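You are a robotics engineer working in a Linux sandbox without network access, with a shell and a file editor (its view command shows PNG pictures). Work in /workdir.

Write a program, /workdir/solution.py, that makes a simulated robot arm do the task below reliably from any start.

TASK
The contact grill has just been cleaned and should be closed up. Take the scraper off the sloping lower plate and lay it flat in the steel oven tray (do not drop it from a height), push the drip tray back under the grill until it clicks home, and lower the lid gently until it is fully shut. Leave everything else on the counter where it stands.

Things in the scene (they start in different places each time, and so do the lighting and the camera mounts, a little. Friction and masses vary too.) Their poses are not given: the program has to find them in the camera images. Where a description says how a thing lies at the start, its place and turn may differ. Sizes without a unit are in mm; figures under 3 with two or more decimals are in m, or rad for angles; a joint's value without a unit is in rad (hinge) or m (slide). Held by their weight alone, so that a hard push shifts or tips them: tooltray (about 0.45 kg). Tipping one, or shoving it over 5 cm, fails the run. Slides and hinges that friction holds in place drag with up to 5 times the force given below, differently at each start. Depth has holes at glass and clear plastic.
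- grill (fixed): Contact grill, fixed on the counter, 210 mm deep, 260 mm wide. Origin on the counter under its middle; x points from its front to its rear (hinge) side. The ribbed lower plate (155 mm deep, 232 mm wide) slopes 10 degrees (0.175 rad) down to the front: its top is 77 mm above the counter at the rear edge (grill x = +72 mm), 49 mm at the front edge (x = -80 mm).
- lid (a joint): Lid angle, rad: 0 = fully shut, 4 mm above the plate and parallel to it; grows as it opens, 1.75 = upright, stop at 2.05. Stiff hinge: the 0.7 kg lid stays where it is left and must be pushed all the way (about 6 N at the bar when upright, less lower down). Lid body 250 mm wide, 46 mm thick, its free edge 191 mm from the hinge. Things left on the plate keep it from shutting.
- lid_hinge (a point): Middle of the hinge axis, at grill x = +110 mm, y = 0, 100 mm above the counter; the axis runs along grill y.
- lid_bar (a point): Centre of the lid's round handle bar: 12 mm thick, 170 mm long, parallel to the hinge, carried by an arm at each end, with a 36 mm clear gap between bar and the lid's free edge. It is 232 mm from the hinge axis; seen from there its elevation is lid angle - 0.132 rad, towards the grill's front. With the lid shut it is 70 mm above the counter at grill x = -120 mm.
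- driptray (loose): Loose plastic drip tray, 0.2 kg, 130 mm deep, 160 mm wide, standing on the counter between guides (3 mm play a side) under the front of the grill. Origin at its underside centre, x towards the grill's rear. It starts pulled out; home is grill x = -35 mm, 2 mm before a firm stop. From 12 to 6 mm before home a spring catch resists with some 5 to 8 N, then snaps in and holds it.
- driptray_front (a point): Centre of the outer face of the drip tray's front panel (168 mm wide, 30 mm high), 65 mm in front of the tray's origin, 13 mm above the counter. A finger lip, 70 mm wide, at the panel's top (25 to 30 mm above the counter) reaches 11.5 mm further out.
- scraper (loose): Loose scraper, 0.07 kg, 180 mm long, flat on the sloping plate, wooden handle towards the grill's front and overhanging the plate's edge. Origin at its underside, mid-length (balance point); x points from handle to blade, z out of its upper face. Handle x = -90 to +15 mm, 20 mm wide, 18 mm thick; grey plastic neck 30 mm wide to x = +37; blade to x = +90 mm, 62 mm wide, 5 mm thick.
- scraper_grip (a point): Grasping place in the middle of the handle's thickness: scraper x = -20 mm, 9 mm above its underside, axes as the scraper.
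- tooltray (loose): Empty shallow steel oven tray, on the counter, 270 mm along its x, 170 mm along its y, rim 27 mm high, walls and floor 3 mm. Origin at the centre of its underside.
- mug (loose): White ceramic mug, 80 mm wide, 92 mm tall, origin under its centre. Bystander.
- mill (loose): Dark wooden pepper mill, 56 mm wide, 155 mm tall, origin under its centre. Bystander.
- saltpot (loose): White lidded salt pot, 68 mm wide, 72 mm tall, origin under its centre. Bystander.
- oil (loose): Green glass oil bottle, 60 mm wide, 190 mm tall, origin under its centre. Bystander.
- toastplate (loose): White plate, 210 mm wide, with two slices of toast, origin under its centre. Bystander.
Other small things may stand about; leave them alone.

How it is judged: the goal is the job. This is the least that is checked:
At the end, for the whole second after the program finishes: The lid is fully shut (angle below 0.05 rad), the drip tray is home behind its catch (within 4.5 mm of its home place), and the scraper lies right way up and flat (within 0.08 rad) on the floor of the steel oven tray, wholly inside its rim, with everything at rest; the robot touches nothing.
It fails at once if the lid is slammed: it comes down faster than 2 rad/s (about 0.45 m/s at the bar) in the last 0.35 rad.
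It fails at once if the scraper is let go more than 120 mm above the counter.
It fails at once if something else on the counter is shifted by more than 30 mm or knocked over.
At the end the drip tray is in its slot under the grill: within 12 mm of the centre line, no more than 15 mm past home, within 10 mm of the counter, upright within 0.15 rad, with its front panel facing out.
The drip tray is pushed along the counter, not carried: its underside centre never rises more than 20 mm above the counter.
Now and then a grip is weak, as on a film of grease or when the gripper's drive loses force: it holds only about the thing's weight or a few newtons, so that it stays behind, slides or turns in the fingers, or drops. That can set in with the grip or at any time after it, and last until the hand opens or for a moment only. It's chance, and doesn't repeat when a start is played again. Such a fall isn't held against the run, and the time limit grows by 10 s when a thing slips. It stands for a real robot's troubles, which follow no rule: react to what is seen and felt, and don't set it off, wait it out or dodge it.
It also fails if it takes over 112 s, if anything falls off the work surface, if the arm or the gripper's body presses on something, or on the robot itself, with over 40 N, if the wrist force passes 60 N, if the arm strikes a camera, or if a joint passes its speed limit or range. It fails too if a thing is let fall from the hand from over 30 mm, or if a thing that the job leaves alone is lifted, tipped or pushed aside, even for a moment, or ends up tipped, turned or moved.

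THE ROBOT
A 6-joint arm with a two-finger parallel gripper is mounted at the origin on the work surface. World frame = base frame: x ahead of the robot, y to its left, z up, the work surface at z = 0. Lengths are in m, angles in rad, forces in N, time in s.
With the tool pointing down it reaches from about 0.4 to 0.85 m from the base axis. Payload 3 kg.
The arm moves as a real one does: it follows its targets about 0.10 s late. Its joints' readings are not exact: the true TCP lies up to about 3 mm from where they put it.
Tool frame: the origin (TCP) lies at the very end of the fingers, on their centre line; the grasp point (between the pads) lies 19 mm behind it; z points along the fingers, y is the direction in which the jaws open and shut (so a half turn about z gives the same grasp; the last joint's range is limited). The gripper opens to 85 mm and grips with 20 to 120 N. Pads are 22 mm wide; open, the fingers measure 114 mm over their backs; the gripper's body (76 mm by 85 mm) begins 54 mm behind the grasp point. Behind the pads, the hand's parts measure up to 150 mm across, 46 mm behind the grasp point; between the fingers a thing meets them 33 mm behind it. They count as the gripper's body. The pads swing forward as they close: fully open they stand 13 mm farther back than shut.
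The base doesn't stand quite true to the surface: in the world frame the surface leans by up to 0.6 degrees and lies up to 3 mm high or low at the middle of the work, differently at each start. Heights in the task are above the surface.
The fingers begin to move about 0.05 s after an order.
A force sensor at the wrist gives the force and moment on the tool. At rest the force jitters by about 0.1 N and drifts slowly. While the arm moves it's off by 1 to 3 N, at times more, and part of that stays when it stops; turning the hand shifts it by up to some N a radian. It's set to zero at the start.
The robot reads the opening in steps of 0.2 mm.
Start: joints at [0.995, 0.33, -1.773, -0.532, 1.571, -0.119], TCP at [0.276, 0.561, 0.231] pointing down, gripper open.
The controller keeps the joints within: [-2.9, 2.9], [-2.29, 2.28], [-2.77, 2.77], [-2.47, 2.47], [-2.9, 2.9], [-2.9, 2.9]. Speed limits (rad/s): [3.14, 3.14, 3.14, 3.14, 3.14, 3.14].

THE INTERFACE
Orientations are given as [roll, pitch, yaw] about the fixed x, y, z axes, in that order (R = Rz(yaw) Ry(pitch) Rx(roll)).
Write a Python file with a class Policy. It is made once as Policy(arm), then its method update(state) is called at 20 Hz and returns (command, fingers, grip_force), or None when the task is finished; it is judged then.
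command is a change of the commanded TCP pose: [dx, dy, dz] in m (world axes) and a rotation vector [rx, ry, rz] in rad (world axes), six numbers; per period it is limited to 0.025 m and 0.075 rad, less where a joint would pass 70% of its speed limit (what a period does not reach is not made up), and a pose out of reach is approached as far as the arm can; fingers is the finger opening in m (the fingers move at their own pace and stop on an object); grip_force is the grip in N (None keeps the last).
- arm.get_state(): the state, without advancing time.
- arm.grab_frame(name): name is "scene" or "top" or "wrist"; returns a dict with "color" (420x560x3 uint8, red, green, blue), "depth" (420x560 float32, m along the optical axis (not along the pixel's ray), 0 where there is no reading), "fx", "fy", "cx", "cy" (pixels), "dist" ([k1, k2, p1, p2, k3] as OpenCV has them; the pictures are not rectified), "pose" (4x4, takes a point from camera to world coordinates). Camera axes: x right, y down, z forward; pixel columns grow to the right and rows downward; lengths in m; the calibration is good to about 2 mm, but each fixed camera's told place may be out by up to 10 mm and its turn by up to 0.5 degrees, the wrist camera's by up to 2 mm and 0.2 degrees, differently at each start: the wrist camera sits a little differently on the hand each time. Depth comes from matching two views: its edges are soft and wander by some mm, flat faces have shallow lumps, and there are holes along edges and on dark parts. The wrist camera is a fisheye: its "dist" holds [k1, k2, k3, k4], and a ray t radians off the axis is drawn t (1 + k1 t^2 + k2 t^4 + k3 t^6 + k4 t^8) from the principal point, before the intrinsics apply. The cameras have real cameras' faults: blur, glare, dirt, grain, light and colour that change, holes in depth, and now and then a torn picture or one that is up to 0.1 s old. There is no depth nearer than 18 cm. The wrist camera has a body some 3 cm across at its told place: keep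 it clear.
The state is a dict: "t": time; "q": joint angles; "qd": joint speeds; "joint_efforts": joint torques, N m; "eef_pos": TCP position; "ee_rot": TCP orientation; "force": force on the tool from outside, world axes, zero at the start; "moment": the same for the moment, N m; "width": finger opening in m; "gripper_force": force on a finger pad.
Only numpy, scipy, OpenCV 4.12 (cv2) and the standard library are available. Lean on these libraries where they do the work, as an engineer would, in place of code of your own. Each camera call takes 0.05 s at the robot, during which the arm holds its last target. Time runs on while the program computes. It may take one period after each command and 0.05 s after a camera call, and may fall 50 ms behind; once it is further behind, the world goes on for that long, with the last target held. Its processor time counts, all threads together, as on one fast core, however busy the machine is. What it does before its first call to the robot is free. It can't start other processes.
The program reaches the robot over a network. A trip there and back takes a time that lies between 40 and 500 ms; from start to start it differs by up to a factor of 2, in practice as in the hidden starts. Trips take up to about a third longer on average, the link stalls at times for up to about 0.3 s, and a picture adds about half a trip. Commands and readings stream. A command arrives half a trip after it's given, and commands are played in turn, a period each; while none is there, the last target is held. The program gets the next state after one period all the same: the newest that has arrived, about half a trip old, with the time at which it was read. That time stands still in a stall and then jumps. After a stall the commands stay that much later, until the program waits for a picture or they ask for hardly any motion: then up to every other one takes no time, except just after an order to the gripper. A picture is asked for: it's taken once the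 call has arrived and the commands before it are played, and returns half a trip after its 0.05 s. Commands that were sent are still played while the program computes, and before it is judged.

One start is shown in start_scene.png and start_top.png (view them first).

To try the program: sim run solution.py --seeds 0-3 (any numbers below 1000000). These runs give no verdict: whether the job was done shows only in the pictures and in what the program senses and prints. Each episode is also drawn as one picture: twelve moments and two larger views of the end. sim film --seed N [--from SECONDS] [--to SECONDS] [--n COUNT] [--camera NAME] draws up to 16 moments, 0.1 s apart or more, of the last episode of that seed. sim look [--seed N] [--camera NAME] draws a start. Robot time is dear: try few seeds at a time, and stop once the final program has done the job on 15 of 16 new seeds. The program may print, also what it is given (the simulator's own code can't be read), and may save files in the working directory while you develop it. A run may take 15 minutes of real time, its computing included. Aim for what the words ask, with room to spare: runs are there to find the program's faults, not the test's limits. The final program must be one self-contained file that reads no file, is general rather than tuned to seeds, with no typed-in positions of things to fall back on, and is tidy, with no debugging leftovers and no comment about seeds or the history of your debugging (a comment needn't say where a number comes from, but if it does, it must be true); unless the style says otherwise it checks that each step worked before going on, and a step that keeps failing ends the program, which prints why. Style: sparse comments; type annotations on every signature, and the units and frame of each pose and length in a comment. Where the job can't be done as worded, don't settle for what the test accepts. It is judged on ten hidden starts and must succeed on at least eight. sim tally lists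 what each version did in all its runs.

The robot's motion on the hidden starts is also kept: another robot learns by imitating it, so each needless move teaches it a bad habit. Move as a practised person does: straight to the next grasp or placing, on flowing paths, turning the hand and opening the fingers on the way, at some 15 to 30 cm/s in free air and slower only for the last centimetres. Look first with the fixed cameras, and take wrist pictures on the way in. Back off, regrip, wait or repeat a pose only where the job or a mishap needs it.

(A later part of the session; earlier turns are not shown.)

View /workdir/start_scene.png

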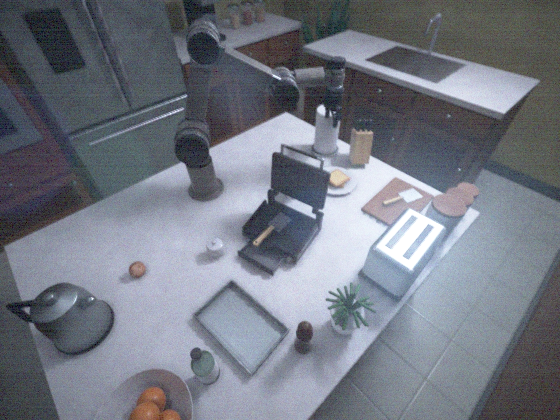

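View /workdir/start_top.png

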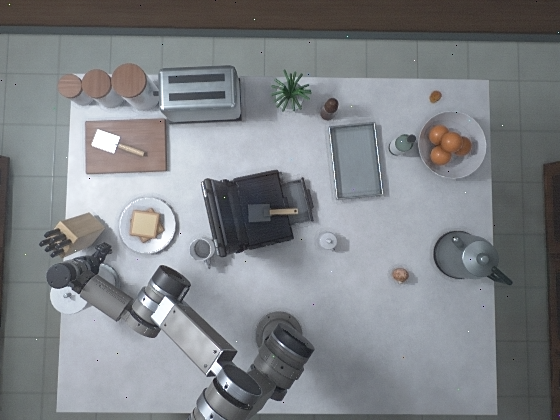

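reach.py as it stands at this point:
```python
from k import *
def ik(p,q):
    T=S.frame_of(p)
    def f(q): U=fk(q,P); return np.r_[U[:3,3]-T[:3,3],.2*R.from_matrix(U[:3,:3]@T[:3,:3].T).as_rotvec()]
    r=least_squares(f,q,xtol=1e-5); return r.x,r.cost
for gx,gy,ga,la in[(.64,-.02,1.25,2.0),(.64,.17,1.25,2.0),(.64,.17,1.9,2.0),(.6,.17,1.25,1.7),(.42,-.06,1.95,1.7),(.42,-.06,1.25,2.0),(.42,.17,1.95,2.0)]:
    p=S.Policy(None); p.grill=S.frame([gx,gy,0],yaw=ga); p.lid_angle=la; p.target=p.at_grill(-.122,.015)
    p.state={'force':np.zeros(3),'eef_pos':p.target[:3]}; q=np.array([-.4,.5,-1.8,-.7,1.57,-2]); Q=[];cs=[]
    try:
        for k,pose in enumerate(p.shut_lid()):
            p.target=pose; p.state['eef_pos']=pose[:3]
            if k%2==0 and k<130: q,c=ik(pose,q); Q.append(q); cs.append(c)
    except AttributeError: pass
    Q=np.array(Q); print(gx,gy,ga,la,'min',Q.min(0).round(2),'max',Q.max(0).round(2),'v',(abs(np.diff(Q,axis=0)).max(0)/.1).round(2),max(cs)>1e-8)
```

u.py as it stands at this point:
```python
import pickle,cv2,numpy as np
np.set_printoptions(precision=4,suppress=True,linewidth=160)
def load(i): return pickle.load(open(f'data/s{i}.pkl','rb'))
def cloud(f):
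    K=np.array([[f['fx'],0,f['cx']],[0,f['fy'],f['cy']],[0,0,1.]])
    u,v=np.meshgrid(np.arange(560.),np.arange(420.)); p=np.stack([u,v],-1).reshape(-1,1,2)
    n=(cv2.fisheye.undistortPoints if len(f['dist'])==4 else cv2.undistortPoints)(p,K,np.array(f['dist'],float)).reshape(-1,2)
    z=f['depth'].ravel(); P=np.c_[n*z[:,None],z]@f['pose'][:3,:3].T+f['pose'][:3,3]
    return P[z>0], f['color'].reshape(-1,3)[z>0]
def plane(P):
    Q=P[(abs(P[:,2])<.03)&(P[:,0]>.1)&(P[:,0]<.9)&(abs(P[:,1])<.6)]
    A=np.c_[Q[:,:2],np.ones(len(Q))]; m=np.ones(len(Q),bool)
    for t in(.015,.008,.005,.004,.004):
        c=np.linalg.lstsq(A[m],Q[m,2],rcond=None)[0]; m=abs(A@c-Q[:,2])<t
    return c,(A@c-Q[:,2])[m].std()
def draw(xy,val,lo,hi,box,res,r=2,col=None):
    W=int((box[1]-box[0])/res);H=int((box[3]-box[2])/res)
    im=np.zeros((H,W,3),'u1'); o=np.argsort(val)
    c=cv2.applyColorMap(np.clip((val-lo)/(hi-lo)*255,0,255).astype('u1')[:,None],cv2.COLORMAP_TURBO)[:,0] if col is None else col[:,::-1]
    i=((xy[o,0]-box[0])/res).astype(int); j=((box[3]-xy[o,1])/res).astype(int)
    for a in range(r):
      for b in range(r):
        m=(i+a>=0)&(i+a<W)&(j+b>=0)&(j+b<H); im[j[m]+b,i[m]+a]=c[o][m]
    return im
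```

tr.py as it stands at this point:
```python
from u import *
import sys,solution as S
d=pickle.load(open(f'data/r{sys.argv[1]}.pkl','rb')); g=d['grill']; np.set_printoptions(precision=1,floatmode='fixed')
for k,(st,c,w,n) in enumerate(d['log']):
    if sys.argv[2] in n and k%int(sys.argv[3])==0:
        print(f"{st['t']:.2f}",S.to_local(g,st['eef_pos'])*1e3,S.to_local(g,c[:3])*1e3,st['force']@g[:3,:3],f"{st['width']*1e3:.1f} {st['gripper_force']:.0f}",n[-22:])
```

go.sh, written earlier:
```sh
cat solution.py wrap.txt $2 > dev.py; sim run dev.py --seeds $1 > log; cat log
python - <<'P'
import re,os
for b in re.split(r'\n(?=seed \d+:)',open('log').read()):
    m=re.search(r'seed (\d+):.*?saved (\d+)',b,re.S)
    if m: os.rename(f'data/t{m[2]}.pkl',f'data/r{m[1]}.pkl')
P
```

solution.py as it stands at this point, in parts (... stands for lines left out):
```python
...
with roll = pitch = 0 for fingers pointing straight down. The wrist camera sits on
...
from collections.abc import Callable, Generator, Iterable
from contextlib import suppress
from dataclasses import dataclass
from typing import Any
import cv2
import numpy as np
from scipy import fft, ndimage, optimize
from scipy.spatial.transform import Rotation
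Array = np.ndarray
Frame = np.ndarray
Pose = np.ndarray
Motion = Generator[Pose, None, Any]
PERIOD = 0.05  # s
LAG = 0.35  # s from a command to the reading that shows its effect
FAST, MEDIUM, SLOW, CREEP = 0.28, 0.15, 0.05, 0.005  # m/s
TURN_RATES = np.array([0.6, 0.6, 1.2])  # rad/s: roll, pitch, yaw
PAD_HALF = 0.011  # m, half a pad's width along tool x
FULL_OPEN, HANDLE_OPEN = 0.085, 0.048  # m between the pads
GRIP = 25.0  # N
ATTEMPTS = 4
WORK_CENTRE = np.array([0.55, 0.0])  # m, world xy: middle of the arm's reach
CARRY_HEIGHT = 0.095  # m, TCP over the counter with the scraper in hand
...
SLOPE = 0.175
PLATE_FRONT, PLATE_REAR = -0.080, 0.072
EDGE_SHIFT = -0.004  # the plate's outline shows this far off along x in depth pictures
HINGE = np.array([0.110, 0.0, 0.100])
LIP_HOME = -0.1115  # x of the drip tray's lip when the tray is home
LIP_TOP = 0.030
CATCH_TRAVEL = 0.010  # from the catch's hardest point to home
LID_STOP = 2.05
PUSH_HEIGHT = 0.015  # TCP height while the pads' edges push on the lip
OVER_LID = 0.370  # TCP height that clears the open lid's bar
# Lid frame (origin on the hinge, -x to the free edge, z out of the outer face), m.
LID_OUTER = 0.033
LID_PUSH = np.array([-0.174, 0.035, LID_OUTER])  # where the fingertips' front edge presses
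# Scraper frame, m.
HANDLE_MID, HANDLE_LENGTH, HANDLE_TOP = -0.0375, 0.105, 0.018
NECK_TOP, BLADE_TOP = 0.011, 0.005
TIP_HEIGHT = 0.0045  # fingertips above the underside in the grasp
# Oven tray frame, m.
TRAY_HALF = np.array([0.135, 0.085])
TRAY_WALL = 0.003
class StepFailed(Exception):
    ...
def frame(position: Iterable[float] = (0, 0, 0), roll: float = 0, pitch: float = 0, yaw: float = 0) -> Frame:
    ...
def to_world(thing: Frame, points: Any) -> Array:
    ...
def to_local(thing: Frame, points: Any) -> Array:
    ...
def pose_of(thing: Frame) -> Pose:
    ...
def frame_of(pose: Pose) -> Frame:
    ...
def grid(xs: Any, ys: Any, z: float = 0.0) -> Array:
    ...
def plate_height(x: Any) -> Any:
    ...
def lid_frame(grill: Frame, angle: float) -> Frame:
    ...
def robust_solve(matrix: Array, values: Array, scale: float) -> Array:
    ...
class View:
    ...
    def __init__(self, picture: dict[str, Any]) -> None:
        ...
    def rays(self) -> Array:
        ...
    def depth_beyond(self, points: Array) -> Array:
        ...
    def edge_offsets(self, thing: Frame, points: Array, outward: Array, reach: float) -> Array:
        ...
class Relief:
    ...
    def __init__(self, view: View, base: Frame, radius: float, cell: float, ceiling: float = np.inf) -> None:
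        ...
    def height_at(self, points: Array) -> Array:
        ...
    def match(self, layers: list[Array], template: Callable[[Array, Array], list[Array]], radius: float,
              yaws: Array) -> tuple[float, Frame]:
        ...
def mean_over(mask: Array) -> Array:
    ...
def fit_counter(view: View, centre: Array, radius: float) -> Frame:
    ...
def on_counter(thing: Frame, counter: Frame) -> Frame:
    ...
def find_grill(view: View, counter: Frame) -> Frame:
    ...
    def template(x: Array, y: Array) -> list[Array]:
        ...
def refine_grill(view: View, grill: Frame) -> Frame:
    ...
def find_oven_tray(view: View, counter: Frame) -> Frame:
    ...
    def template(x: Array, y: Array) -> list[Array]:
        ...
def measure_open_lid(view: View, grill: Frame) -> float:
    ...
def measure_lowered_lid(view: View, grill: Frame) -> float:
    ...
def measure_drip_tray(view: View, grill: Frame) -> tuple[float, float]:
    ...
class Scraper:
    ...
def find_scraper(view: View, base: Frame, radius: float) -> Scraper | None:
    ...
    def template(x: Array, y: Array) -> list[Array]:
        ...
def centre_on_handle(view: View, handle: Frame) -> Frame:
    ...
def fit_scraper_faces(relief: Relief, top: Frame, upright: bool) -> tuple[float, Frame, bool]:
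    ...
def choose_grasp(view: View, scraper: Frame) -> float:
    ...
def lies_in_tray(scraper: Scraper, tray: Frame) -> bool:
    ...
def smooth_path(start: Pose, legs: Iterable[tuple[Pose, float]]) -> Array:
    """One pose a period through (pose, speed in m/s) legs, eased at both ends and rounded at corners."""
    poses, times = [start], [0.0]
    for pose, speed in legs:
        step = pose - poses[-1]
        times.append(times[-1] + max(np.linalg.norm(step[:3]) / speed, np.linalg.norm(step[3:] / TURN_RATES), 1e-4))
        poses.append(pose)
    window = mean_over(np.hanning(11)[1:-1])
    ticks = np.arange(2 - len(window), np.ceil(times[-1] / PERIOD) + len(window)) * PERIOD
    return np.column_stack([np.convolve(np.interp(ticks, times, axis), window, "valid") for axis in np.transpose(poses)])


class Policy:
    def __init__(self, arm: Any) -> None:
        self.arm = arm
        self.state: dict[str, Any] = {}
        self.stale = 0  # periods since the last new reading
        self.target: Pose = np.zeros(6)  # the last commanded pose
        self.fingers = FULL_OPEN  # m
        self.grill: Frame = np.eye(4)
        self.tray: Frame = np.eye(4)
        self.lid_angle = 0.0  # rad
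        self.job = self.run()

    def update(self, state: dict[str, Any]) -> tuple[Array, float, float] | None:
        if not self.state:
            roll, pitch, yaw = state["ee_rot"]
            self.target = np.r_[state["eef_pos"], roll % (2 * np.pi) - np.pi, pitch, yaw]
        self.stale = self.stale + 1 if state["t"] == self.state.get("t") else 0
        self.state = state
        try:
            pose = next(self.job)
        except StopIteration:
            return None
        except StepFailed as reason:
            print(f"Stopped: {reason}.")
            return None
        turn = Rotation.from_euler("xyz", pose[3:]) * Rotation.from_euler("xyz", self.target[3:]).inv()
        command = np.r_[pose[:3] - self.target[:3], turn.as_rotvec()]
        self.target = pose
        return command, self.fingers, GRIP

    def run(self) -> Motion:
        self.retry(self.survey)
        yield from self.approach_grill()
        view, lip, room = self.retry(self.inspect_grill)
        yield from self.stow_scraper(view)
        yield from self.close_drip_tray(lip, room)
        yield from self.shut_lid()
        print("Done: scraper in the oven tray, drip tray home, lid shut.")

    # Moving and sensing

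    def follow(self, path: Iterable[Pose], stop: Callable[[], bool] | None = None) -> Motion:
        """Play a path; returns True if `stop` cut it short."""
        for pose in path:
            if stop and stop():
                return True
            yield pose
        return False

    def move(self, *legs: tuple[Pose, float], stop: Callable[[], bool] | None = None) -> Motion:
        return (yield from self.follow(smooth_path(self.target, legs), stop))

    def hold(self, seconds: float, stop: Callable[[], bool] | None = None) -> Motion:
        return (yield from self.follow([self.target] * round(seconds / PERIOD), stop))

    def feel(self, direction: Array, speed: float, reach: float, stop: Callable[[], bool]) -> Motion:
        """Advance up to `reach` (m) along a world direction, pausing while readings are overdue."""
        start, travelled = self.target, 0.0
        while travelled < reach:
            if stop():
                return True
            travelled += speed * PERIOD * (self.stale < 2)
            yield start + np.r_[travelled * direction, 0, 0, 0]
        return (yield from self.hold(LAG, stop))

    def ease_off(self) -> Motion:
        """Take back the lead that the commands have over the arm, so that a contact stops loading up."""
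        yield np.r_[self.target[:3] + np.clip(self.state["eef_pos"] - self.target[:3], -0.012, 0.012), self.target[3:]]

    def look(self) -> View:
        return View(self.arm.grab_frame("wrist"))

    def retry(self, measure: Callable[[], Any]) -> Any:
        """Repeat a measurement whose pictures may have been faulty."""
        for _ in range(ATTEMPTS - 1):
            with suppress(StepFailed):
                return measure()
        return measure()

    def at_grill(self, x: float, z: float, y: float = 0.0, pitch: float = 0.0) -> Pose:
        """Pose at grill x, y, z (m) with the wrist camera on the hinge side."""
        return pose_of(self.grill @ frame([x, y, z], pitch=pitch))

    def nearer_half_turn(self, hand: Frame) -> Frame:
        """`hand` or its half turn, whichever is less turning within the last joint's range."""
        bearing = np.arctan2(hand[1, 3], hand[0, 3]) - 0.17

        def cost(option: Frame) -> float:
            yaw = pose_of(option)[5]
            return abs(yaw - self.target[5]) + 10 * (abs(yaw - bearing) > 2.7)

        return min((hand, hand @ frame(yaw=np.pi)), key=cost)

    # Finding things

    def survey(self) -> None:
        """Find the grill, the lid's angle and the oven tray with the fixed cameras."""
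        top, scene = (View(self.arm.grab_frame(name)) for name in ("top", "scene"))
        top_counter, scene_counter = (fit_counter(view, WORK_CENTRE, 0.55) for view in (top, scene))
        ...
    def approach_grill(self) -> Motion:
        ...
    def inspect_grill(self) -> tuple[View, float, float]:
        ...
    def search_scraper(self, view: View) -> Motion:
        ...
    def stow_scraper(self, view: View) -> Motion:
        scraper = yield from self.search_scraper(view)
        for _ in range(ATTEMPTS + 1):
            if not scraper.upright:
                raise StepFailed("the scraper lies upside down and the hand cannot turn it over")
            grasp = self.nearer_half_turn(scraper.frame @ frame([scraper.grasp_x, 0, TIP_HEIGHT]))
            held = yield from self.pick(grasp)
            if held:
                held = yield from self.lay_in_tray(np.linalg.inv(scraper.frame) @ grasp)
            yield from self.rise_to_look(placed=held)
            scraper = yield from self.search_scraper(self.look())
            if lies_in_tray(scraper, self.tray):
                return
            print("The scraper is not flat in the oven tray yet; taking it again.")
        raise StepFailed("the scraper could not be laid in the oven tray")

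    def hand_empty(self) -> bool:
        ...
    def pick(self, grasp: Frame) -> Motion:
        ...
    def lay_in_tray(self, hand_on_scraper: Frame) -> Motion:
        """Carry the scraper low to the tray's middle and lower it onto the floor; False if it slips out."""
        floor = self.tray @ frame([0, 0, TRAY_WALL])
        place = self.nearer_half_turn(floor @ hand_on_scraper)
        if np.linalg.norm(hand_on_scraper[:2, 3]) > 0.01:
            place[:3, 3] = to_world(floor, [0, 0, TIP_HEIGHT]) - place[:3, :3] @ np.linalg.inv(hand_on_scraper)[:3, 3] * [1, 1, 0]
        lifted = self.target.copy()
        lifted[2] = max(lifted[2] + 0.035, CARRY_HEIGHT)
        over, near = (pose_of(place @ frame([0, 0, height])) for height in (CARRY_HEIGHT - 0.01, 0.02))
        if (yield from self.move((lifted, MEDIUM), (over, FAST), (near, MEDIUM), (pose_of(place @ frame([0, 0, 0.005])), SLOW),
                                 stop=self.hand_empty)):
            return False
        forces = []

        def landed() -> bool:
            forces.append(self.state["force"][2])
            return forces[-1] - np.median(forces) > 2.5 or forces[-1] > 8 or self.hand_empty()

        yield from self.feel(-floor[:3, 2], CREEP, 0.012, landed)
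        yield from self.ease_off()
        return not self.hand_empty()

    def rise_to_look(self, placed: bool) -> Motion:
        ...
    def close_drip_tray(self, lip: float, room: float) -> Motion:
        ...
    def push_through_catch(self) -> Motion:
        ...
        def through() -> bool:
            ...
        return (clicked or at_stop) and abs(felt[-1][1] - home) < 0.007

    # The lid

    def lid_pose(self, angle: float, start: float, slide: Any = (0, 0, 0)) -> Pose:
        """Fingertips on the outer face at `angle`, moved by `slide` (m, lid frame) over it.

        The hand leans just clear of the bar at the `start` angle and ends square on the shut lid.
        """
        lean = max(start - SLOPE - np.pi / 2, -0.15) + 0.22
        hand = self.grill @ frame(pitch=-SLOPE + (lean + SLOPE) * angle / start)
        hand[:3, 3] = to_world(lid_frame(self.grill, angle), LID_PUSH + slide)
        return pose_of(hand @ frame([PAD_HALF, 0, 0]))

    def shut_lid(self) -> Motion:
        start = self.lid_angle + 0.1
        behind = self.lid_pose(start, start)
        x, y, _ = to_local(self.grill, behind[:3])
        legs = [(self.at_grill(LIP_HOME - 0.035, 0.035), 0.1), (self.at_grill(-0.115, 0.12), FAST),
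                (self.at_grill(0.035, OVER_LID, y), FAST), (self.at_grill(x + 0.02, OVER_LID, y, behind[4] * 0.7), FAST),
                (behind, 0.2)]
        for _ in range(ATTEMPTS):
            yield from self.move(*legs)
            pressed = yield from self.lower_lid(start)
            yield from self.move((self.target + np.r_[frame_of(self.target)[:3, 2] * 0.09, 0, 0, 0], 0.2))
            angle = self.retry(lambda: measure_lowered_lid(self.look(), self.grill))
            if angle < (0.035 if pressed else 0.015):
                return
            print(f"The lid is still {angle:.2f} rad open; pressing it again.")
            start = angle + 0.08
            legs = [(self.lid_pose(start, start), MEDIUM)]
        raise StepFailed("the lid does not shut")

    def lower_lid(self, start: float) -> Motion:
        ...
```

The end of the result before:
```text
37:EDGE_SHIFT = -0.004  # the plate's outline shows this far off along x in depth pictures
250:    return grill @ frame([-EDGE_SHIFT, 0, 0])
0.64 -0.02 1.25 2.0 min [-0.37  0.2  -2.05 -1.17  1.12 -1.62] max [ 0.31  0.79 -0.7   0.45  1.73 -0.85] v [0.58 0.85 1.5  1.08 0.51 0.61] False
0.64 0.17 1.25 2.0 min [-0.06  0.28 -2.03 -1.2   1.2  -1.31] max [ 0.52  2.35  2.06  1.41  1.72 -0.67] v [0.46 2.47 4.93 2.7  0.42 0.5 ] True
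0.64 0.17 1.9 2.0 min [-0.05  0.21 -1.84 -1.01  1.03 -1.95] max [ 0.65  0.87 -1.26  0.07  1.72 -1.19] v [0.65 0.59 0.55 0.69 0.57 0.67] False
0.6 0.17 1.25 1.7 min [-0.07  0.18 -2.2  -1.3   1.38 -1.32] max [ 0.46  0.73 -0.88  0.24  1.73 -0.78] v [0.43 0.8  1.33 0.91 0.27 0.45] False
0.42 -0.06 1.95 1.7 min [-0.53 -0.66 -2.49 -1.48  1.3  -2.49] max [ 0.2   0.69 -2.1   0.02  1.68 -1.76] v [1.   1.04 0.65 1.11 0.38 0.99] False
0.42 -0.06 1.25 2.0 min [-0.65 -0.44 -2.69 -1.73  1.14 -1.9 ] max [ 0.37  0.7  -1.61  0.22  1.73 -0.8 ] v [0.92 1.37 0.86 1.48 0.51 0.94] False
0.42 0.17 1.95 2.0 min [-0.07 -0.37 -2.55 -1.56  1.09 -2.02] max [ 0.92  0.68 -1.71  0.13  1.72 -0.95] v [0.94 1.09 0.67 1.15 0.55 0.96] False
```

```bash
cd /workdir; python - <<'E'
s=open('solution.py').read()
a=s.index("    def nearer_half_turn"); b=s.index("    # Finding things")
s=s[:a]+'''    def least_turn(self, thing: Frame, hand_on_thing: Frame) -> Frame:
        """Hand frame for `thing` or its half turn, whichever is less turning within the last joint's range."""
        def cost(hand: Frame) -> float:
            x, y, _, _, _, yaw = pose_of(hand)
            return abs(yaw - self.target[5]) + 10 * (abs(yaw - np.arctan2(y, x) + 0.17) > 2.7)

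        return min((thing @ frame(yaw=yaw) @ hand_on_thing for yaw in (0, np.pi)), key=cost)

'''+s[b:]
s=s.replace("self.nearer_half_turn(scraper.frame @ frame([scraper.grasp_x, 0, TIP_HEIGHT]))","self.least_turn(scraper.frame @ frame([scraper.grasp_x, 0, TIP_HEIGHT]), frame())")
a=s.index("        place = self.nearer_half"); b=s.index("        lifted = ")
s=s[:a]+"        place = self.least_turn(floor, hand_on_scraper)\n"+s[b:]
s=s.replace("LID_PUSH = np.array([-0.174, 0.035, LID_OUTER])  # where the fingertips' front edge presses","PUSH_RADIUS = 0.174  # where the fingertips' front edge presses")
s=s.replace('''        hand[:3, 3] = to_world(lid_frame(self.grill, angle), LID_PUSH + slide)
''','''        base_side = np.sign(to_local(self.grill, [0, 0, 0])[1])
        y = base_side * np.interp(np.linalg.norm(self.grill[:2, 3]), [0.42, 0.62], [-0.03, 0.07])
        hand[:3, 3] = to_world(lid_frame(self.grill, angle), np.add([-PUSH_RADIUS, y, LID_OUTER], slide))
''')
s=s.replace('''square on the shut lid.
''','''square on the shut lid.
        It presses off centre on a near or far grill, to stay within the arm's easy reach.
''')
s=s.replace("(self.at_grill(x + 0.02, OVER_LID, y, behind[4] * 0.7), FAST)","(self.at_grill(x + 0.01, OVER_LID - 0.01, y, behind[4] * 0.4), FAST)")
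open('solution.py','w').write(s)
E
OPENBLAS_NUM_THREADS=1 python reach.py
cat > t3.py <<'E'
from u import load,pickle,np
import solution as S
from scipy.spatial import cKDTree
class A:
    def __init__(s,d): s.d=d
    def grab_frame(s,n): return s.d[n+'0']
for i in range(16):
    d=load(i); p=S.Policy(A(d)); p.survey(); v=S.View(d['top0']); c=S.fit_counter(v,S.WORK_CENTRE,.55)
    L=S.to_local(p.grill,v.points); P=v.points
    m=(L[:,2]>.06)&(L[:,2]<.25)&~((abs(L[:,1])<.15)&(L[:,0]>-.18)&(L[:,0]<.25))&(P[:,0]>.25)
    out=[]
    for lo,hi in((.06,.09),(.11,.25)):
      mm=m&(L[:,2]>lo)&(L[:,2]<hi); T=cKDTree(P[m&(L[:,2]>lo),:2]); best=9
      for y,a in((-.04,-.3),(.04,.3),(-.04,.3),(.04,-.3)):
        a0=S.pose_of(p.grill@S.frame([-.05,y,.09],yaw=a)); a1=S.pose_of(p.tray)
        for t in np.linspace(0,1,30):
            o=S.to_world(S.frame_of(a0+(a1-a0)*t),[[.095,.031,0],[.095,-.031,0],[.04,.031,0],[.04,-.031,0],[-.09,0,0],[0,.065,0],[0,-.065,0]])
            best=min(best,T.query(o[:,:2],3)[0][:,2].min())
      out.append(best)
      out.append(T.query(S.to_world(p.grill,S.grid(np.arange(-.25,-.1,.01),[-.06,0,.06]))[:,:2],3)[0][:,2].min())
    print(i,np.array(out))
E
OPENBLAS_NUM_THREADS=1 python t3.py;  bash go.sh 0,1,13,14
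```

```text
0.64 -0.02 1.25 2.0 min [-0.37  0.12 -2.17 -1.17  1.13 -1.62] max [ 0.34  0.79 -1.06  0.24  1.74 -0.82] v [0.54 0.63 0.91 0.73 0.45 0.55] False
0.64 0.17 1.25 2.0 min [-0.06  0.22 -2.03 -1.2   1.21 -1.31] max [ 0.56  2.39  2.17  1.49  1.72 -0.62] v [0.42 1.19 1.98 1.26 0.36 0.43] True
0.64 0.17 1.9 2.0 min [-0.05  0.12 -1.97 -1.01  1.03 -1.95] max [ 0.67  0.87 -1.48 -0.08  1.73 -1.17] v [0.6  0.61 0.31 0.68 0.55 0.61] False
0.6 0.17 1.25 1.7 min [-0.07  0.11 -2.3  -1.3   1.38 -1.32] max [ 0.49  0.73 -1.15  0.06  1.73 -0.74] v [0.41 0.69 0.96 0.9  0.24 0.41] False
0.42 -0.06 1.95 1.7 min [-0.53 -0.44 -2.38 -1.48  1.3  -2.48] max [ 0.22  0.69 -2.01 -0.08  1.69 -1.73] v [0.76 1.01 0.63 1.03 0.36 0.76] False
0.42 -0.06 1.25 2.0 min [-0.65 -0.27 -2.61 -1.73  1.11 -1.9 ] max [ 0.3   0.7  -1.64  0.01  1.73 -0.87] v [0.72 1.36 0.76 1.49 0.46 0.73] False
0.42 0.17 1.95 2.0 min [-0.07 -0.23 -2.45 -1.56  1.07 -2.02] max [ 0.87  0.68 -1.74 -0.05  1.73 -1.  ] v [0.75 1.08 0.67 1.17 0.5  0.75] False
0 [0.0652 0.0885 0.0688 0.1007]
1 [0.0547 0.1635 0.1622 0.1709]
2 [0.0796 0.1049 0.1364 0.1759]
3 [0.0883 0.135  0.1109 0.1709]
4 [0.0034 0.0316 0.0181 0.0502]
5 [0.0801 0.1353 0.1481 0.1503]
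6 [0.0261 0.0804 0.2282 0.2706]
7 [0.0053 0.0274 0.1622 0.3231]
8 [0.0991 0.1191 0.0994 0.124 ]
9 [0.0695 0.0937 0.0791 0.1105]
10 [0.0857 0.1014 0.0934 0.2296]
11 [0.0672 0.0851 0.0711 0.193 ]
12 [0.073  0.1034 0.1035 0.2523]
13 [0.0482 0.1086 0.1084 0.1975]
14 [0.1039 0.0328 0.1052 0.0358]
15 [0.1065 0.1529 0.1246 0.2094]
seed 0: ran (29.28 s, 0.13 s of it while the program computed)
  peaks (forces smoothed over 0.04 s; joint_speed as a share of its limit): {'wrist_N': 55.23, 'joint_speed': 0.31}
  printed:
    saved 1991241968
    Done: scraper in the oven tray, drip tray home, lid shut.
seed 1: stopped at 25.34 s: the force at the wrist passed 60 N (25.34 s, 0.21 s of it while the program computed)
  peaks (forces smoothed over 0.04 s; joint_speed as a share of its limit): {'wrist_N': 60.05, 'joint_speed': 0.33}
  printed:
    saved 511362843
seed 13: stopped at 9.17 s: the force at the wrist passed 60 N (9.17 s, 0.2 s of it while the program computed)
  peaks (forces smoothed over 0.04 s; joint_speed as a share of its limit): {'wrist_N': 61.88, 'joint_speed': 0.31}
seed 14: ran (27.1 s, 0.21 s of it while the program computed)
  peaks (forces smoothed over 0.04 s; joint_speed as a share of its limit): {'wrist_N': 34.2, 'joint_speed': 0.27}
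  printed:
    Done: scraper in the oven tray, drip tray home, lid shut.
    saved 2655697013
seed 0 drawn, picture: /workdir/pics/film_27_0.png
seed 1 drawn, picture: /workdir/pics/film_27_1.png
seed 13 drawn, picture: /workdir/pics/film_27_13.png
seed 14 drawn, picture: /workdir/pics/film_27_14.png
4 run
```

```bash
cd /workdir; python tr.py 0 lay_in 2 | tail -n 22; python tr.py 0 rise 1 | head; python tr.py 0 through 2 | tail -n 14; python tr.py 0 shut_lid 2 | tail -n 32; echo; python tr.py 1 shut_lid 2 | tail -n 50; sim film --seed 13 --from 5.5 --to 9.2 --n 12 --camera wrist
```

View /workdir/pics/film_27_13.png

```text
8.66 [-263.1  130.3   90.7] [-309.5  159.1   58.3] [-2.5 -1.4 -1.5] 19.2 27 ay_in_tray/move/follow
8.76 [-282.8  144.4   88.3] [-309.5  159.1   43.8] [-0.4 -2.2 -1.2] 19.2 27 ay_in_tray/move/follow
8.86 [-296.8  152.3   85.3] [-309.5  159.1   31.7] [-1.9 -0.3 -0.3] 19.2 27 ay_in_tray/move/follow
8.96 [-302.7  155.9   74.7] [-309.5  159.1   23.4] [-2.2 -0.7 -0.3] 19.2 27 ay_in_tray/move/follow
9.06 [-304.0  156.7   60.5] [-309.5  159.1   18.0] [-1.5 -0.4 -0.5] 19.2 27 ay_in_tray/move/follow
9.16 [-304.1  156.7   46.2] [-309.5  159.1   14.5] [-0.6 -1.5 -0.7] 19.2 27 ay_in_tray/move/follow
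9.27 [-304.0  157.1   33.3] [-309.5  159.1   12.8] [-0.7 -1.6 -0.8] 19.2 27 ay_in_tray/move/follow
9.36 [-303.7  157.7   25.3] [-309.5  159.1   12.5] [-0.3 -1.4 -1.0] 19.2 27 ay_in_tray/move/follow
9.45 [-304.4  158.7   19.6] [-309.5  159.1   12.2] [-0.8 -1.1 -0.6] 19.2 27 raper/lay_in_tray/feel
9.56 [-305.6  160.1   14.7] [-309.5  159.1   11.8] [-0.8 -1.3 -1.0] 19.2 27 raper/lay_in_tray/feel
9.66 [-306.4  160.9   12.5] [-309.5  159.1   11.3] [-0.8 -0.5 -1.4] 19.2 27 raper/lay_in_tray/feel
9.75 [-307.6  160.1   12.5] [-309.5  159.1   10.8] [-1.3 -1.2 -0.7] 19.2 27 raper/lay_in_tray/feel
9.86 [-308.4  159.7   12.5] [-309.5  159.1   10.2] [-1.1 -1.0 -0.6] 19.2 27 raper/lay_in_tray/feel
9.95 [-308.7  159.4   12.2] [-309.5  159.1    9.8] [-1.0 -1.2 -0.4] 19.2 27 raper/lay_in_tray/feel
10.06 [-309.0  159.3   11.8] [-309.5  159.1    9.2] [-0.7 -1.2 -0.5] 19.2 27 raper/lay_in_tray/feel
10.16 [-309.1  159.1   11.3] [-309.5  159.1    8.7] [-0.7 -1.2 -0.5] 19.2 27 raper/lay_in_tray/feel
10.26 [-309.2  159.1   10.8] [-309.5  159.1    8.2] [-0.9 -1.0 -0.6] 19.2 27 raper/lay_in_tray/feel
10.35 [-309.2  159.1   10.4] [-309.5  159.1    7.7] [-1.1 -1.3 -0.6] 19.2 27 raper/lay_in_tray/feel
10.47 [-309.2  159.0    9.8] [-309.5  159.1    7.2] [-0.6 -1.4 -0.5] 19.2 27 raper/lay_in_tray/feel
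10.56 [-309.2  159.0    9.4] [-309.5  159.1    6.7] [-0.8 -1.1 -0.5] 19.2 27 raper/lay_in_tray/feel
10.66 [-309.2  159.0    8.9] [-309.5  159.1    6.2] [-1.0 -1.5 -0.4] 19.2 27 raper/lay_in_tray/feel
10.76 [-309.3  159.0    8.4] [-309.5  159.1    5.7] [-1.0 -1.0  0.4] 19.2 27 raper/lay_in_tray/feel
10.86 [-309.4  158.7    8.3] [-309.3  158.9    8.3] [-0.1  0.5  7.9] 19.2 28 se_to_look/hold/follow
10.91 [-309.5  158.5    8.2] [-309.3  158.9    8.3] [ 0.3  0.8 11.1] 19.2 29 se_to_look/hold/follow
10.96 [-309.7  158.3    8.2] [-309.3  158.9    8.3] [ 0.6  1.6 14.0] 19.2 29 se_to_look/hold/follow
11.01 [-309.8  158.1    8.2] [-309.3  158.9    8.3] [ 0.8  2.3 17.3] 19.2 29 se_to_look/hold/follow
11.07 [-309.9  157.9    8.2] [-309.3  158.9    8.4] [ 1.2  3.0 20.9] 19.2 30 w_scraper/rise_to_look
11.11 [-310.0  157.7    8.2] [-309.3  158.9    9.1] [ 1.1  3.6 23.4] 19.2 30 w_scraper/rise_to_look
11.14 [-310.1  157.6    8.2] [-309.3  158.9   10.7] [ 0.7  3.0 20.5] 19.2 30 w_scraper/rise_to_look
11.21 [-310.0  157.7    8.1] [-309.3  158.9   13.7] [-0.9 -1.2 -1.1] 20.6 0 w_scraper/rise_to_look
11.26 [-310.0  157.7    8.1] [-309.2  158.9   18.3] [-1.1 -1.2  0.3] 27.6 0 w_scraper/rise_to_look
11.31 [-309.8  158.1    7.6] [-309.2  158.9   24.4] [-1.1 -0.9 -0.1] 34.9 0 w_scraper/rise_to_look
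16.18 [-144.1    0.4   13.8] [-138.1    0.0   15.0] [-0.2  0.4 -0.5] 0.0 0 ush_through_catch/feel
16.27 [-141.1    0.2   14.5] [-136.5    0.0   15.0] [-0.4  0.3 -0.2] 0.0 0 ush_through_catch/feel
16.38 [-140.0    0.0   15.0] [-134.9    0.0   15.0] [-0.8  0.8 -0.4] 0.0 0 ush_through_catch/feel
16.40 [-139.9    0.0   15.1] [-133.3    0.0   15.0] [-0.9  0.8 -0.3] 0.0 0 ush_through_catch/feel
16.57 [-137.8   -0.1   15.4] [-131.7    0.0   15.0] [-0.3  0.3 -0.4] 0.0 0 ush_through_catch/feel
16.68 [-136.3   -0.1   15.4] [-130.1    0.0   15.0] [-0.3  0.5 -0.4] 0.0 0 ush_through_catch/feel
16.77 [-135.0   -0.1   15.5] [-128.5    0.0   15.0] [-0.5  0.6 -0.7] 0.0 0 ush_through_catch/feel
16.88 [-133.3   -0.1   15.5] [-126.9    0.0   15.0] [-0.5  0.1 -0.5] 0.0 0 ush_through_catch/feel
16.97 [-132.4   -0.1   15.5] [-125.3    0.0   15.0] [-5.8  0.2 -1.0] 0.0 3 ush_through_catch/feel
17.07 [-130.9   -0.1   15.5] [-123.7    0.0   15.0] [-4.7  0.1 -0.8] 0.0 2 ush_through_catch/feel
17.18 [-128.8   -0.1   15.6] [-122.1    0.0   15.0] [-3.2  0.3 -0.8] 0.0 2 ush_through_catch/feel
17.28 [-126.8   -0.1   15.5] [-122.1    0.0   15.0] [-2.1  0.3 -1.0] 0.0 1 ough_catch/hold/follow
17.38 [-125.1   -0.1   15.5] [-122.1    0.0   15.0] [-1.3  0.2 -1.1] 0.0 0 ough_catch/hold/follow
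17.48 [-123.4   -0.1   15.6] [-122.1    0.0   15.0] [-0.2  0.3 -0.5] 0.0 0 ough_catch/hold/follow
24.06 [-55.6  69.6 115.8] [-56.2  70.0 107.3] [-1.7 -0.7  1.4] 0.0 1 shut_lid/lower_lid
24.06 [-55.6  69.6 115.8] [-56.2  70.0 107.1] [-1.7 -0.7  1.4] 0.0 1 shut_lid/lower_lid
24.06 [-55.6  69.6 115.8] [-56.2  70.0 107.1] [-1.7 -0.7  1.4] 0.0 1 shut_lid/lower_lid
24.38 [-55.9  69.9 109.0] [-56.2  70.0 106.7] [-1.5 -1.2  2.1] 0.0 1 shut_lid/lower_lid
24.48 [-55.9  69.9 108.9] [-56.2  70.0 106.3] [-1.6 -0.9  2.5] 0.0 1 shut_lid/lower_lid
24.57 [-55.9  69.8 108.3] [-56.2  70.0 105.9] [-1.5 -1.2  2.3] 0.0 1 shut_lid/lower_lid
24.67 [-55.9  69.9 107.8] [-56.2  70.0 105.5] [-1.4 -1.1  2.2] 0.0 1 shut_lid/lower_lid
24.77 [-56.0  69.9 107.5] [-56.2  70.0 105.2] [-1.5 -1.0  2.4] 0.0 1 shut_lid/lower_lid
24.88 [-56.0  69.9 107.1] [-56.2  70.0 104.8] [-1.4 -1.1  2.4] 0.0 1 shut_lid/lower_lid
24.98 [-56.0  69.9 106.7] [-56.3  70.0 104.4] [-1.5 -1.1  2.2] 0.0 1 shut_lid/lower_lid
25.07 [-56.0  69.9 106.4] [-56.3  70.0 104.0] [-1.6 -1.1  2.2] 0.0 1 shut_lid/lower_lid
25.18 [-56.0  69.9 105.9] [-56.3  70.0 103.6] [-1.7 -1.0  2.1] 0.0 1 shut_lid/lower_lid
25.27 [-56.0  69.9 105.6] [-56.3  70.0 103.2] [-1.7 -1.0  2.2] 0.0 1 shut_lid/lower_lid
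25.37 [-56.0  69.9 105.3] [-56.3  70.0 102.9] [-1.6 -0.9  2.2] 0.0 1 shut_lid/lower_lid
25.48 [-56.1  69.9 104.8] [-56.3  70.0 102.5] [-1.6 -1.2  2.0] 0.0 1 shut_lid/lower_lid
25.57 [-56.1  69.9 104.5] [-56.3  70.0 102.1] [-1.9 -1.1  2.2] 0.0 1 shut_lid/lower_lid
25.66 [-56.1  69.9 104.1] [-56.3  70.0 101.7] [-1.8 -1.0  2.1] 0.0 1 shut_lid/lower_lid
25.77 [-56.1  69.9 103.7] [-56.3  70.0 101.3] [-1.8 -0.8  2.6] 0.0 1 shut_lid/lower_lid
25.88 [-56.1  70.0 103.3] [-56.3  70.0 101.0] [-1.8 -0.6  2.5] 0.0 1 shut_lid/lower_lid
25.98 [-56.1  70.0 102.9] [-56.3  70.0 100.6] [-2.1 -0.5  2.5] 0.0 1 shut_lid/lower_lid
26.06 [-56.1  69.9 102.6] [-56.3  70.0 100.2] [-2.2 -0.6  2.7] 0.0 1 shut_lid/lower_lid
26.18 [-56.1  69.9 102.2] [-56.3  70.0  99.8] [-2.2 -0.7  2.3] 0.0 1 shut_lid/lower_lid
26.27 [-56.1  69.9 101.8] [-56.3  70.0  99.4] [-2.5 -0.5  2.3] 0.0 1 shut_lid/lower_lid
26.38 [-56.1  69.8 101.5] [-56.1  69.8 101.5] [-3.1  4.0  7.7] -0.0 4 lid/lower_lid/ease_off
26.48 [-56.1  69.7 101.5] [-56.3  69.8 102.6] [-4.3 16.1 18.3] -0.0 9 shut_lid/move/follow
26.57 [-56.1  69.6 101.4] [-57.4  69.8 108.7] [-5.2 20.3 27.3] -0.0 14 shut_lid/move/follow
26.68 [-56.1  69.5 101.4] [-60.0  69.8 122.3] [-6.1 28.7 36.8] 0.0 19 shut_lid/move/follow
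26.77 [-56.1  69.4 101.3] [-63.5  69.8 140.9] [-7.1 34.9 42.7] 0.0 22 shut_lid/move/follow
26.88 [-56.1  69.5 101.3] [-67.1  69.8 160.3] [-7.2 35.0 43.0] 0.0 22 shut_lid/move/follow
26.92 [-56.1  69.5 101.3] [-70.2  69.8 177.0] [-6.8 33.1 39.9] 0.0 20 shut_lid/move/follow
26.92 [-56.1  69.5 101.3] [-72.0  69.8 186.8] [-6.8 33.1 39.9] 0.0 20 shut_lid/move/follow
27.17 [-59.3  74.0 117.7] [-72.6  69.8 189.8] [-0.0  0.7 -0.2] 0.0 0 shut_lid/move/follow

20.21 [154.5  -8.1 360.2] [165.2  -9.4 287.4] [ 2.2 -0.9  2.0] 0.0 0 shut_lid/move/follow
20.31 [165.6  -9.1 349.9] [163.8  -9.4 274.9] [ 1.4 -0.7  0.1] 0.0 0 shut_lid/move/follow
20.41 [167.8  -9.3 332.4] [163.2  -9.4 269.7] [ 1.3 -0.4 -0.0] 0.0 0 shut_lid/move/follow
20.49 [166.7  -9.5 316.2] [163.2  -9.4 268.9] [ 0.7 -0.8 -0.4] 0.0 0 shut_lid/move/follow
20.59 [164.7  -9.6 297.6] [160.6  -9.4 269.6] [ 0.0 -0.1 -0.3] 0.0 0 shut_lid/lower_lid
20.70 [163.1  -9.7 282.7] [154.6  -9.4 271.0] [ 0.6 -1.2  0.1] 0.0 0 shut_lid/lower_lid
20.81 [162.4  -9.9 275.2] [147.6  -9.4 272.3] [ 0.5 -0.4 -0.2] 0.0 0 shut_lid/lower_lid
20.91 [162.3  -9.8 272.4] [140.6  -9.4 273.3] [ 0.3 -0.5 -0.4] 0.0 0 shut_lid/lower_lid
20.98 [162.3  -9.6 271.8] [133.6  -9.4 274.1] [ 0.7 -0.8  0.2] 0.0 0 shut_lid/lower_lid
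21.11 [156.5  -9.4 269.9] [123.9  -9.4 274.7] [ 1.0 -1.0 -0.5] 0.0 0 shut_lid/lower_lid
21.20 [150.2  -9.4 270.5] [110.7  -9.4 274.6] [ 1.2 -0.9 -0.7] 0.0 0 shut_lid/lower_lid
21.31 [143.0  -9.4 272.1] [ 94.8  -9.4 273.2] [ 7.2 -2.7 -3.3] 0.0 3 shut_lid/lower_lid
21.41 [135.4  -9.3 273.0] [ 79.2  -9.4 270.4] [ 6.9 -1.9 -3.4] 0.0 3 shut_lid/lower_lid
21.50 [126.8  -9.3 273.6] [ 64.0  -9.4 266.2] [ 7.8  1.9 -1.6] -0.0 3 shut_lid/lower_lid
21.61 [112.8  -9.3 273.7] [ 49.2  -9.4 260.7] [7.2 6.8 2.1] 0.0 3 shut_lid/lower_lid
21.70 [ 98.7  -9.4 272.7] [ 34.9  -9.4 253.8] [6.5 5.5 2.8] 0.0 3 shut_lid/lower_lid
21.80 [ 83.0  -9.4 270.3] [ 21.4  -9.4 245.7] [6.4 4.0 1.4] 0.0 3 shut_lid/lower_lid
21.91 [ 66.7  -9.5 267.7] [  8.6  -9.4 236.4] [ 6.4  0.8 -1.9] 0.0 2 shut_lid/lower_lid
22.00 [ 52.9  -9.6 264.5] [ -3.2  -9.4 226.0] [ 6.4  1.4 -1.0] 0.0 2 shut_lid/lower_lid
22.10 [ 38.3  -9.6 258.2] [-14.0  -9.4 214.6] [5.5 3.0 1.9] 0.0 2 shut_lid/lower_lid
22.20 [ 24.3  -9.8 250.6] [-23.8  -9.4 202.2] [3.6 3.6 3.4] 0.0 2 shut_lid/lower_lid
22.30 [ 11.1  -9.9 241.7] [-32.4  -9.4 189.1] [2.6 3.1 4.5] 0.0 2 shut_lid/lower_lid
22.39 [ -0.2 -10.0 232.5] [-39.7  -9.4 175.2] [2.0 3.1 4.7] 0.0 2 shut_lid/lower_lid
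22.51 [-13.3 -10.1 219.5] [-45.8  -9.4 160.7] [-0.0  3.3  5.5] 0.0 2 shut_lid/lower_lid
22.60 [-22.5 -10.2 208.3] [-50.1  -9.4 147.3] [0.4 2.0 5.4] 0.0 2 shut_lid/lower_lid
22.70 [-31.5 -10.3 195.3] [-52.7  -9.4 136.6] [-1.5  2.6  5.0] 0.0 2 shut_lid/lower_lid
22.80 [-39.4 -10.3 181.6] [-54.2  -9.4 128.2] [-0.8  1.8  4.6] 0.0 2 shut_lid/lower_lid
22.90 [-45.8 -10.3 167.2] [-55.1  -9.4 121.6] [-2.4  0.8  4.6] 0.0 2 shut_lid/lower_lid
23.01 [-50.8 -10.4 152.7] [-55.6  -9.4 116.5] [-2.5  0.3  4.2] -0.0 2 shut_lid/lower_lid
23.11 [-53.6 -10.3 141.7] [-55.9  -9.4 112.5] [-2.5  0.9  2.7] -0.0 2 shut_lid/lower_lid
23.21 [-54.9 -10.4 132.4] [-56.1  -9.4 110.0] [-3.4 -1.4  3.3] -0.0 2 shut_lid/lower_lid
23.29 [-55.5 -10.2 125.7] [-56.1  -9.4 108.5] [-3.2 -1.5  3.6] -0.0 2 shut_lid/lower_lid
23.40 [-55.8 -10.0 118.9] [-56.2  -9.4 107.6] [-3.3 -1.7  2.8] 0.0 2 shut_lid/lower_lid
23.51 [-56.0  -9.9 114.0] [-56.2  -9.4 107.1] [-3.1 -2.3  2.5] 0.0 2 shut_lid/lower_lid
23.61 [-56.0  -9.8 111.0] [-56.2  -9.4 106.8] [-2.8 -2.3  2.7] 0.0 2 shut_lid/lower_lid
23.71 [-56.1  -9.7 109.4] [-56.2  -9.4 106.4] [-3.0 -2.5  2.5] 0.0 2 shut_lid/lower_lid
23.80 [-56.1  -9.7 108.4] [-56.2  -9.4 106.0] [-3.0 -2.4  2.6] 0.0 2 shut_lid/lower_lid
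23.91 [-56.1  -9.7 107.8] [-56.2  -9.4 105.6] [-3.0 -2.5  2.6] 0.0 2 shut_lid/lower_lid
23.98 [-56.2  -9.7 107.5] [-56.2  -9.4 105.2] [-2.8 -2.8  2.6] 0.0 2 shut_lid/lower_lid
24.09 [-56.2  -9.7 107.1] [-56.2  -9.4 104.8] [-3.0 -2.7  2.5] 0.0 2 shut_lid/lower_lid
24.20 [-56.2  -9.7 106.7] [-56.3  -9.4 104.5] [-3.1 -2.7  2.8] 0.0 2 shut_lid/lower_lid
24.31 [-56.1  -9.6 106.2] [-56.3  -9.4 104.1] [-2.9 -2.5  2.7] 0.0 2 shut_lid/lower_lid
24.41 [-56.2  -9.6 105.8] [-56.3  -9.4 103.7] [-2.6 -2.5  2.5] 0.0 2 shut_lid/lower_lid
24.50 [-56.1  -9.6 105.5] [-56.3  -9.4 103.3] [-2.7 -2.6  2.5] 0.0 2 shut_lid/lower_lid
24.60 [-56.2  -9.6 105.1] [-56.3  -9.4 102.9] [-2.7 -2.4  2.5] 0.0 2 shut_lid/lower_lid
24.71 [-56.2  -9.7 104.7] [-56.3  -9.4 102.5] [-2.6 -2.6  2.5] 0.0 2 shut_lid/lower_lid
24.79 [-56.2  -9.6 104.3] [-56.3  -9.4 102.2] [-2.7 -2.6  2.7] 0.0 2 shut_lid/lower_lid
24.89 [-56.2  -9.7 104.0] [-56.3  -9.4 101.8] [-2.6 -1.6  5.6] 0.0 3 shut_lid/lower_lid
25.01 [-56.3  -9.8 103.9] [-56.3  -9.8 104.1] [ 2.5 11.5 21.0] 0.0 10 shut_lid/move/follow
25.08 [-56.3  -9.9 103.8] [-56.8  -9.8 107.1] [ 5.8 19.2 30.3] 0.0 14 shut_lid/move/follow
picture: /workdir/pics/part_0_13.png
```

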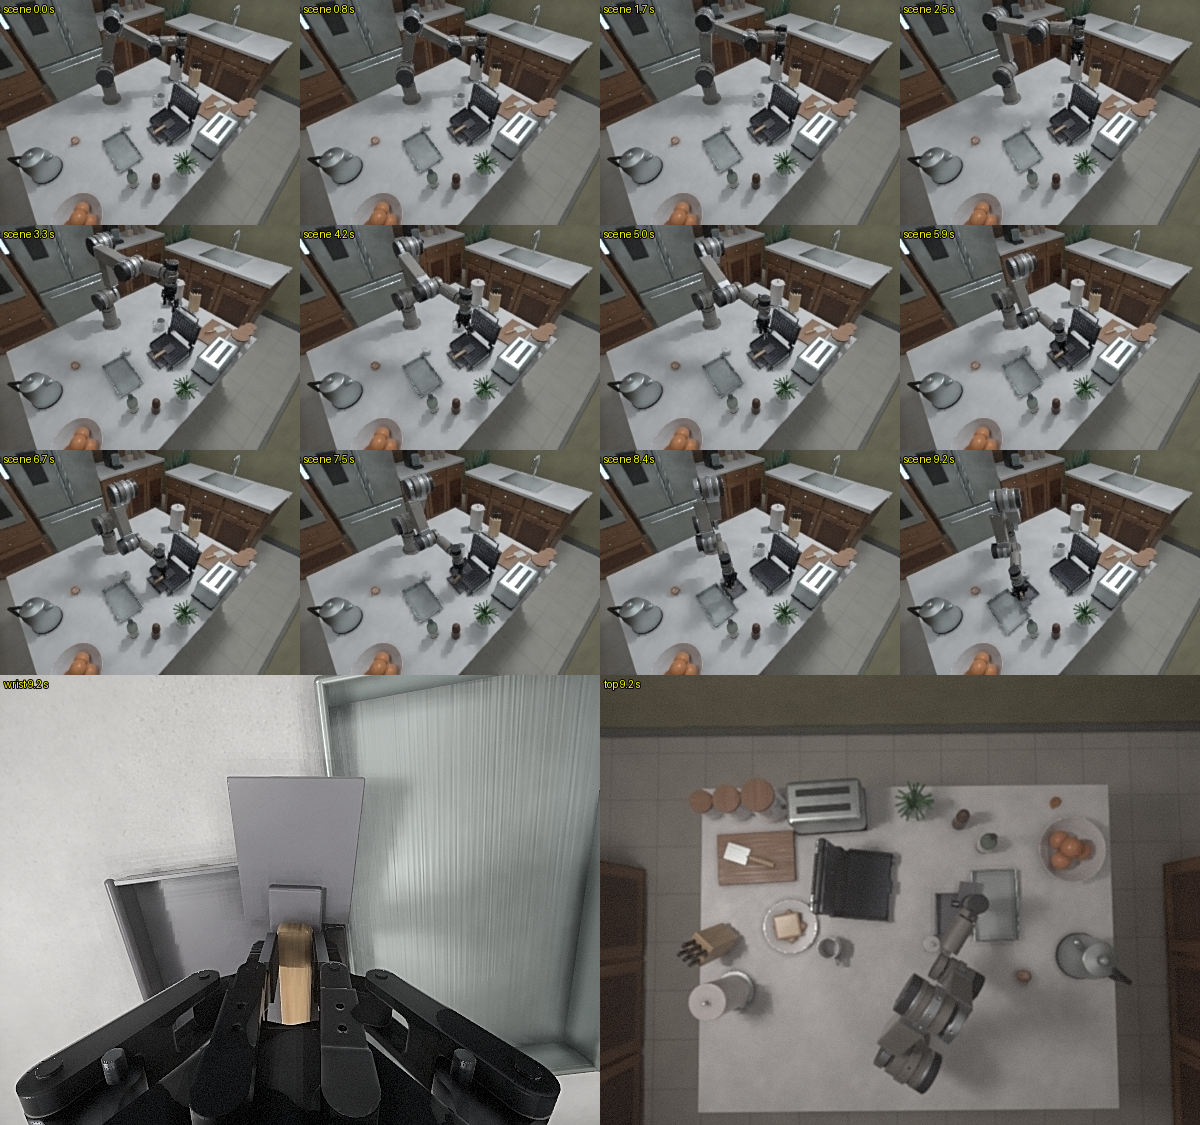

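View /workdir/pics/part_0_13.png

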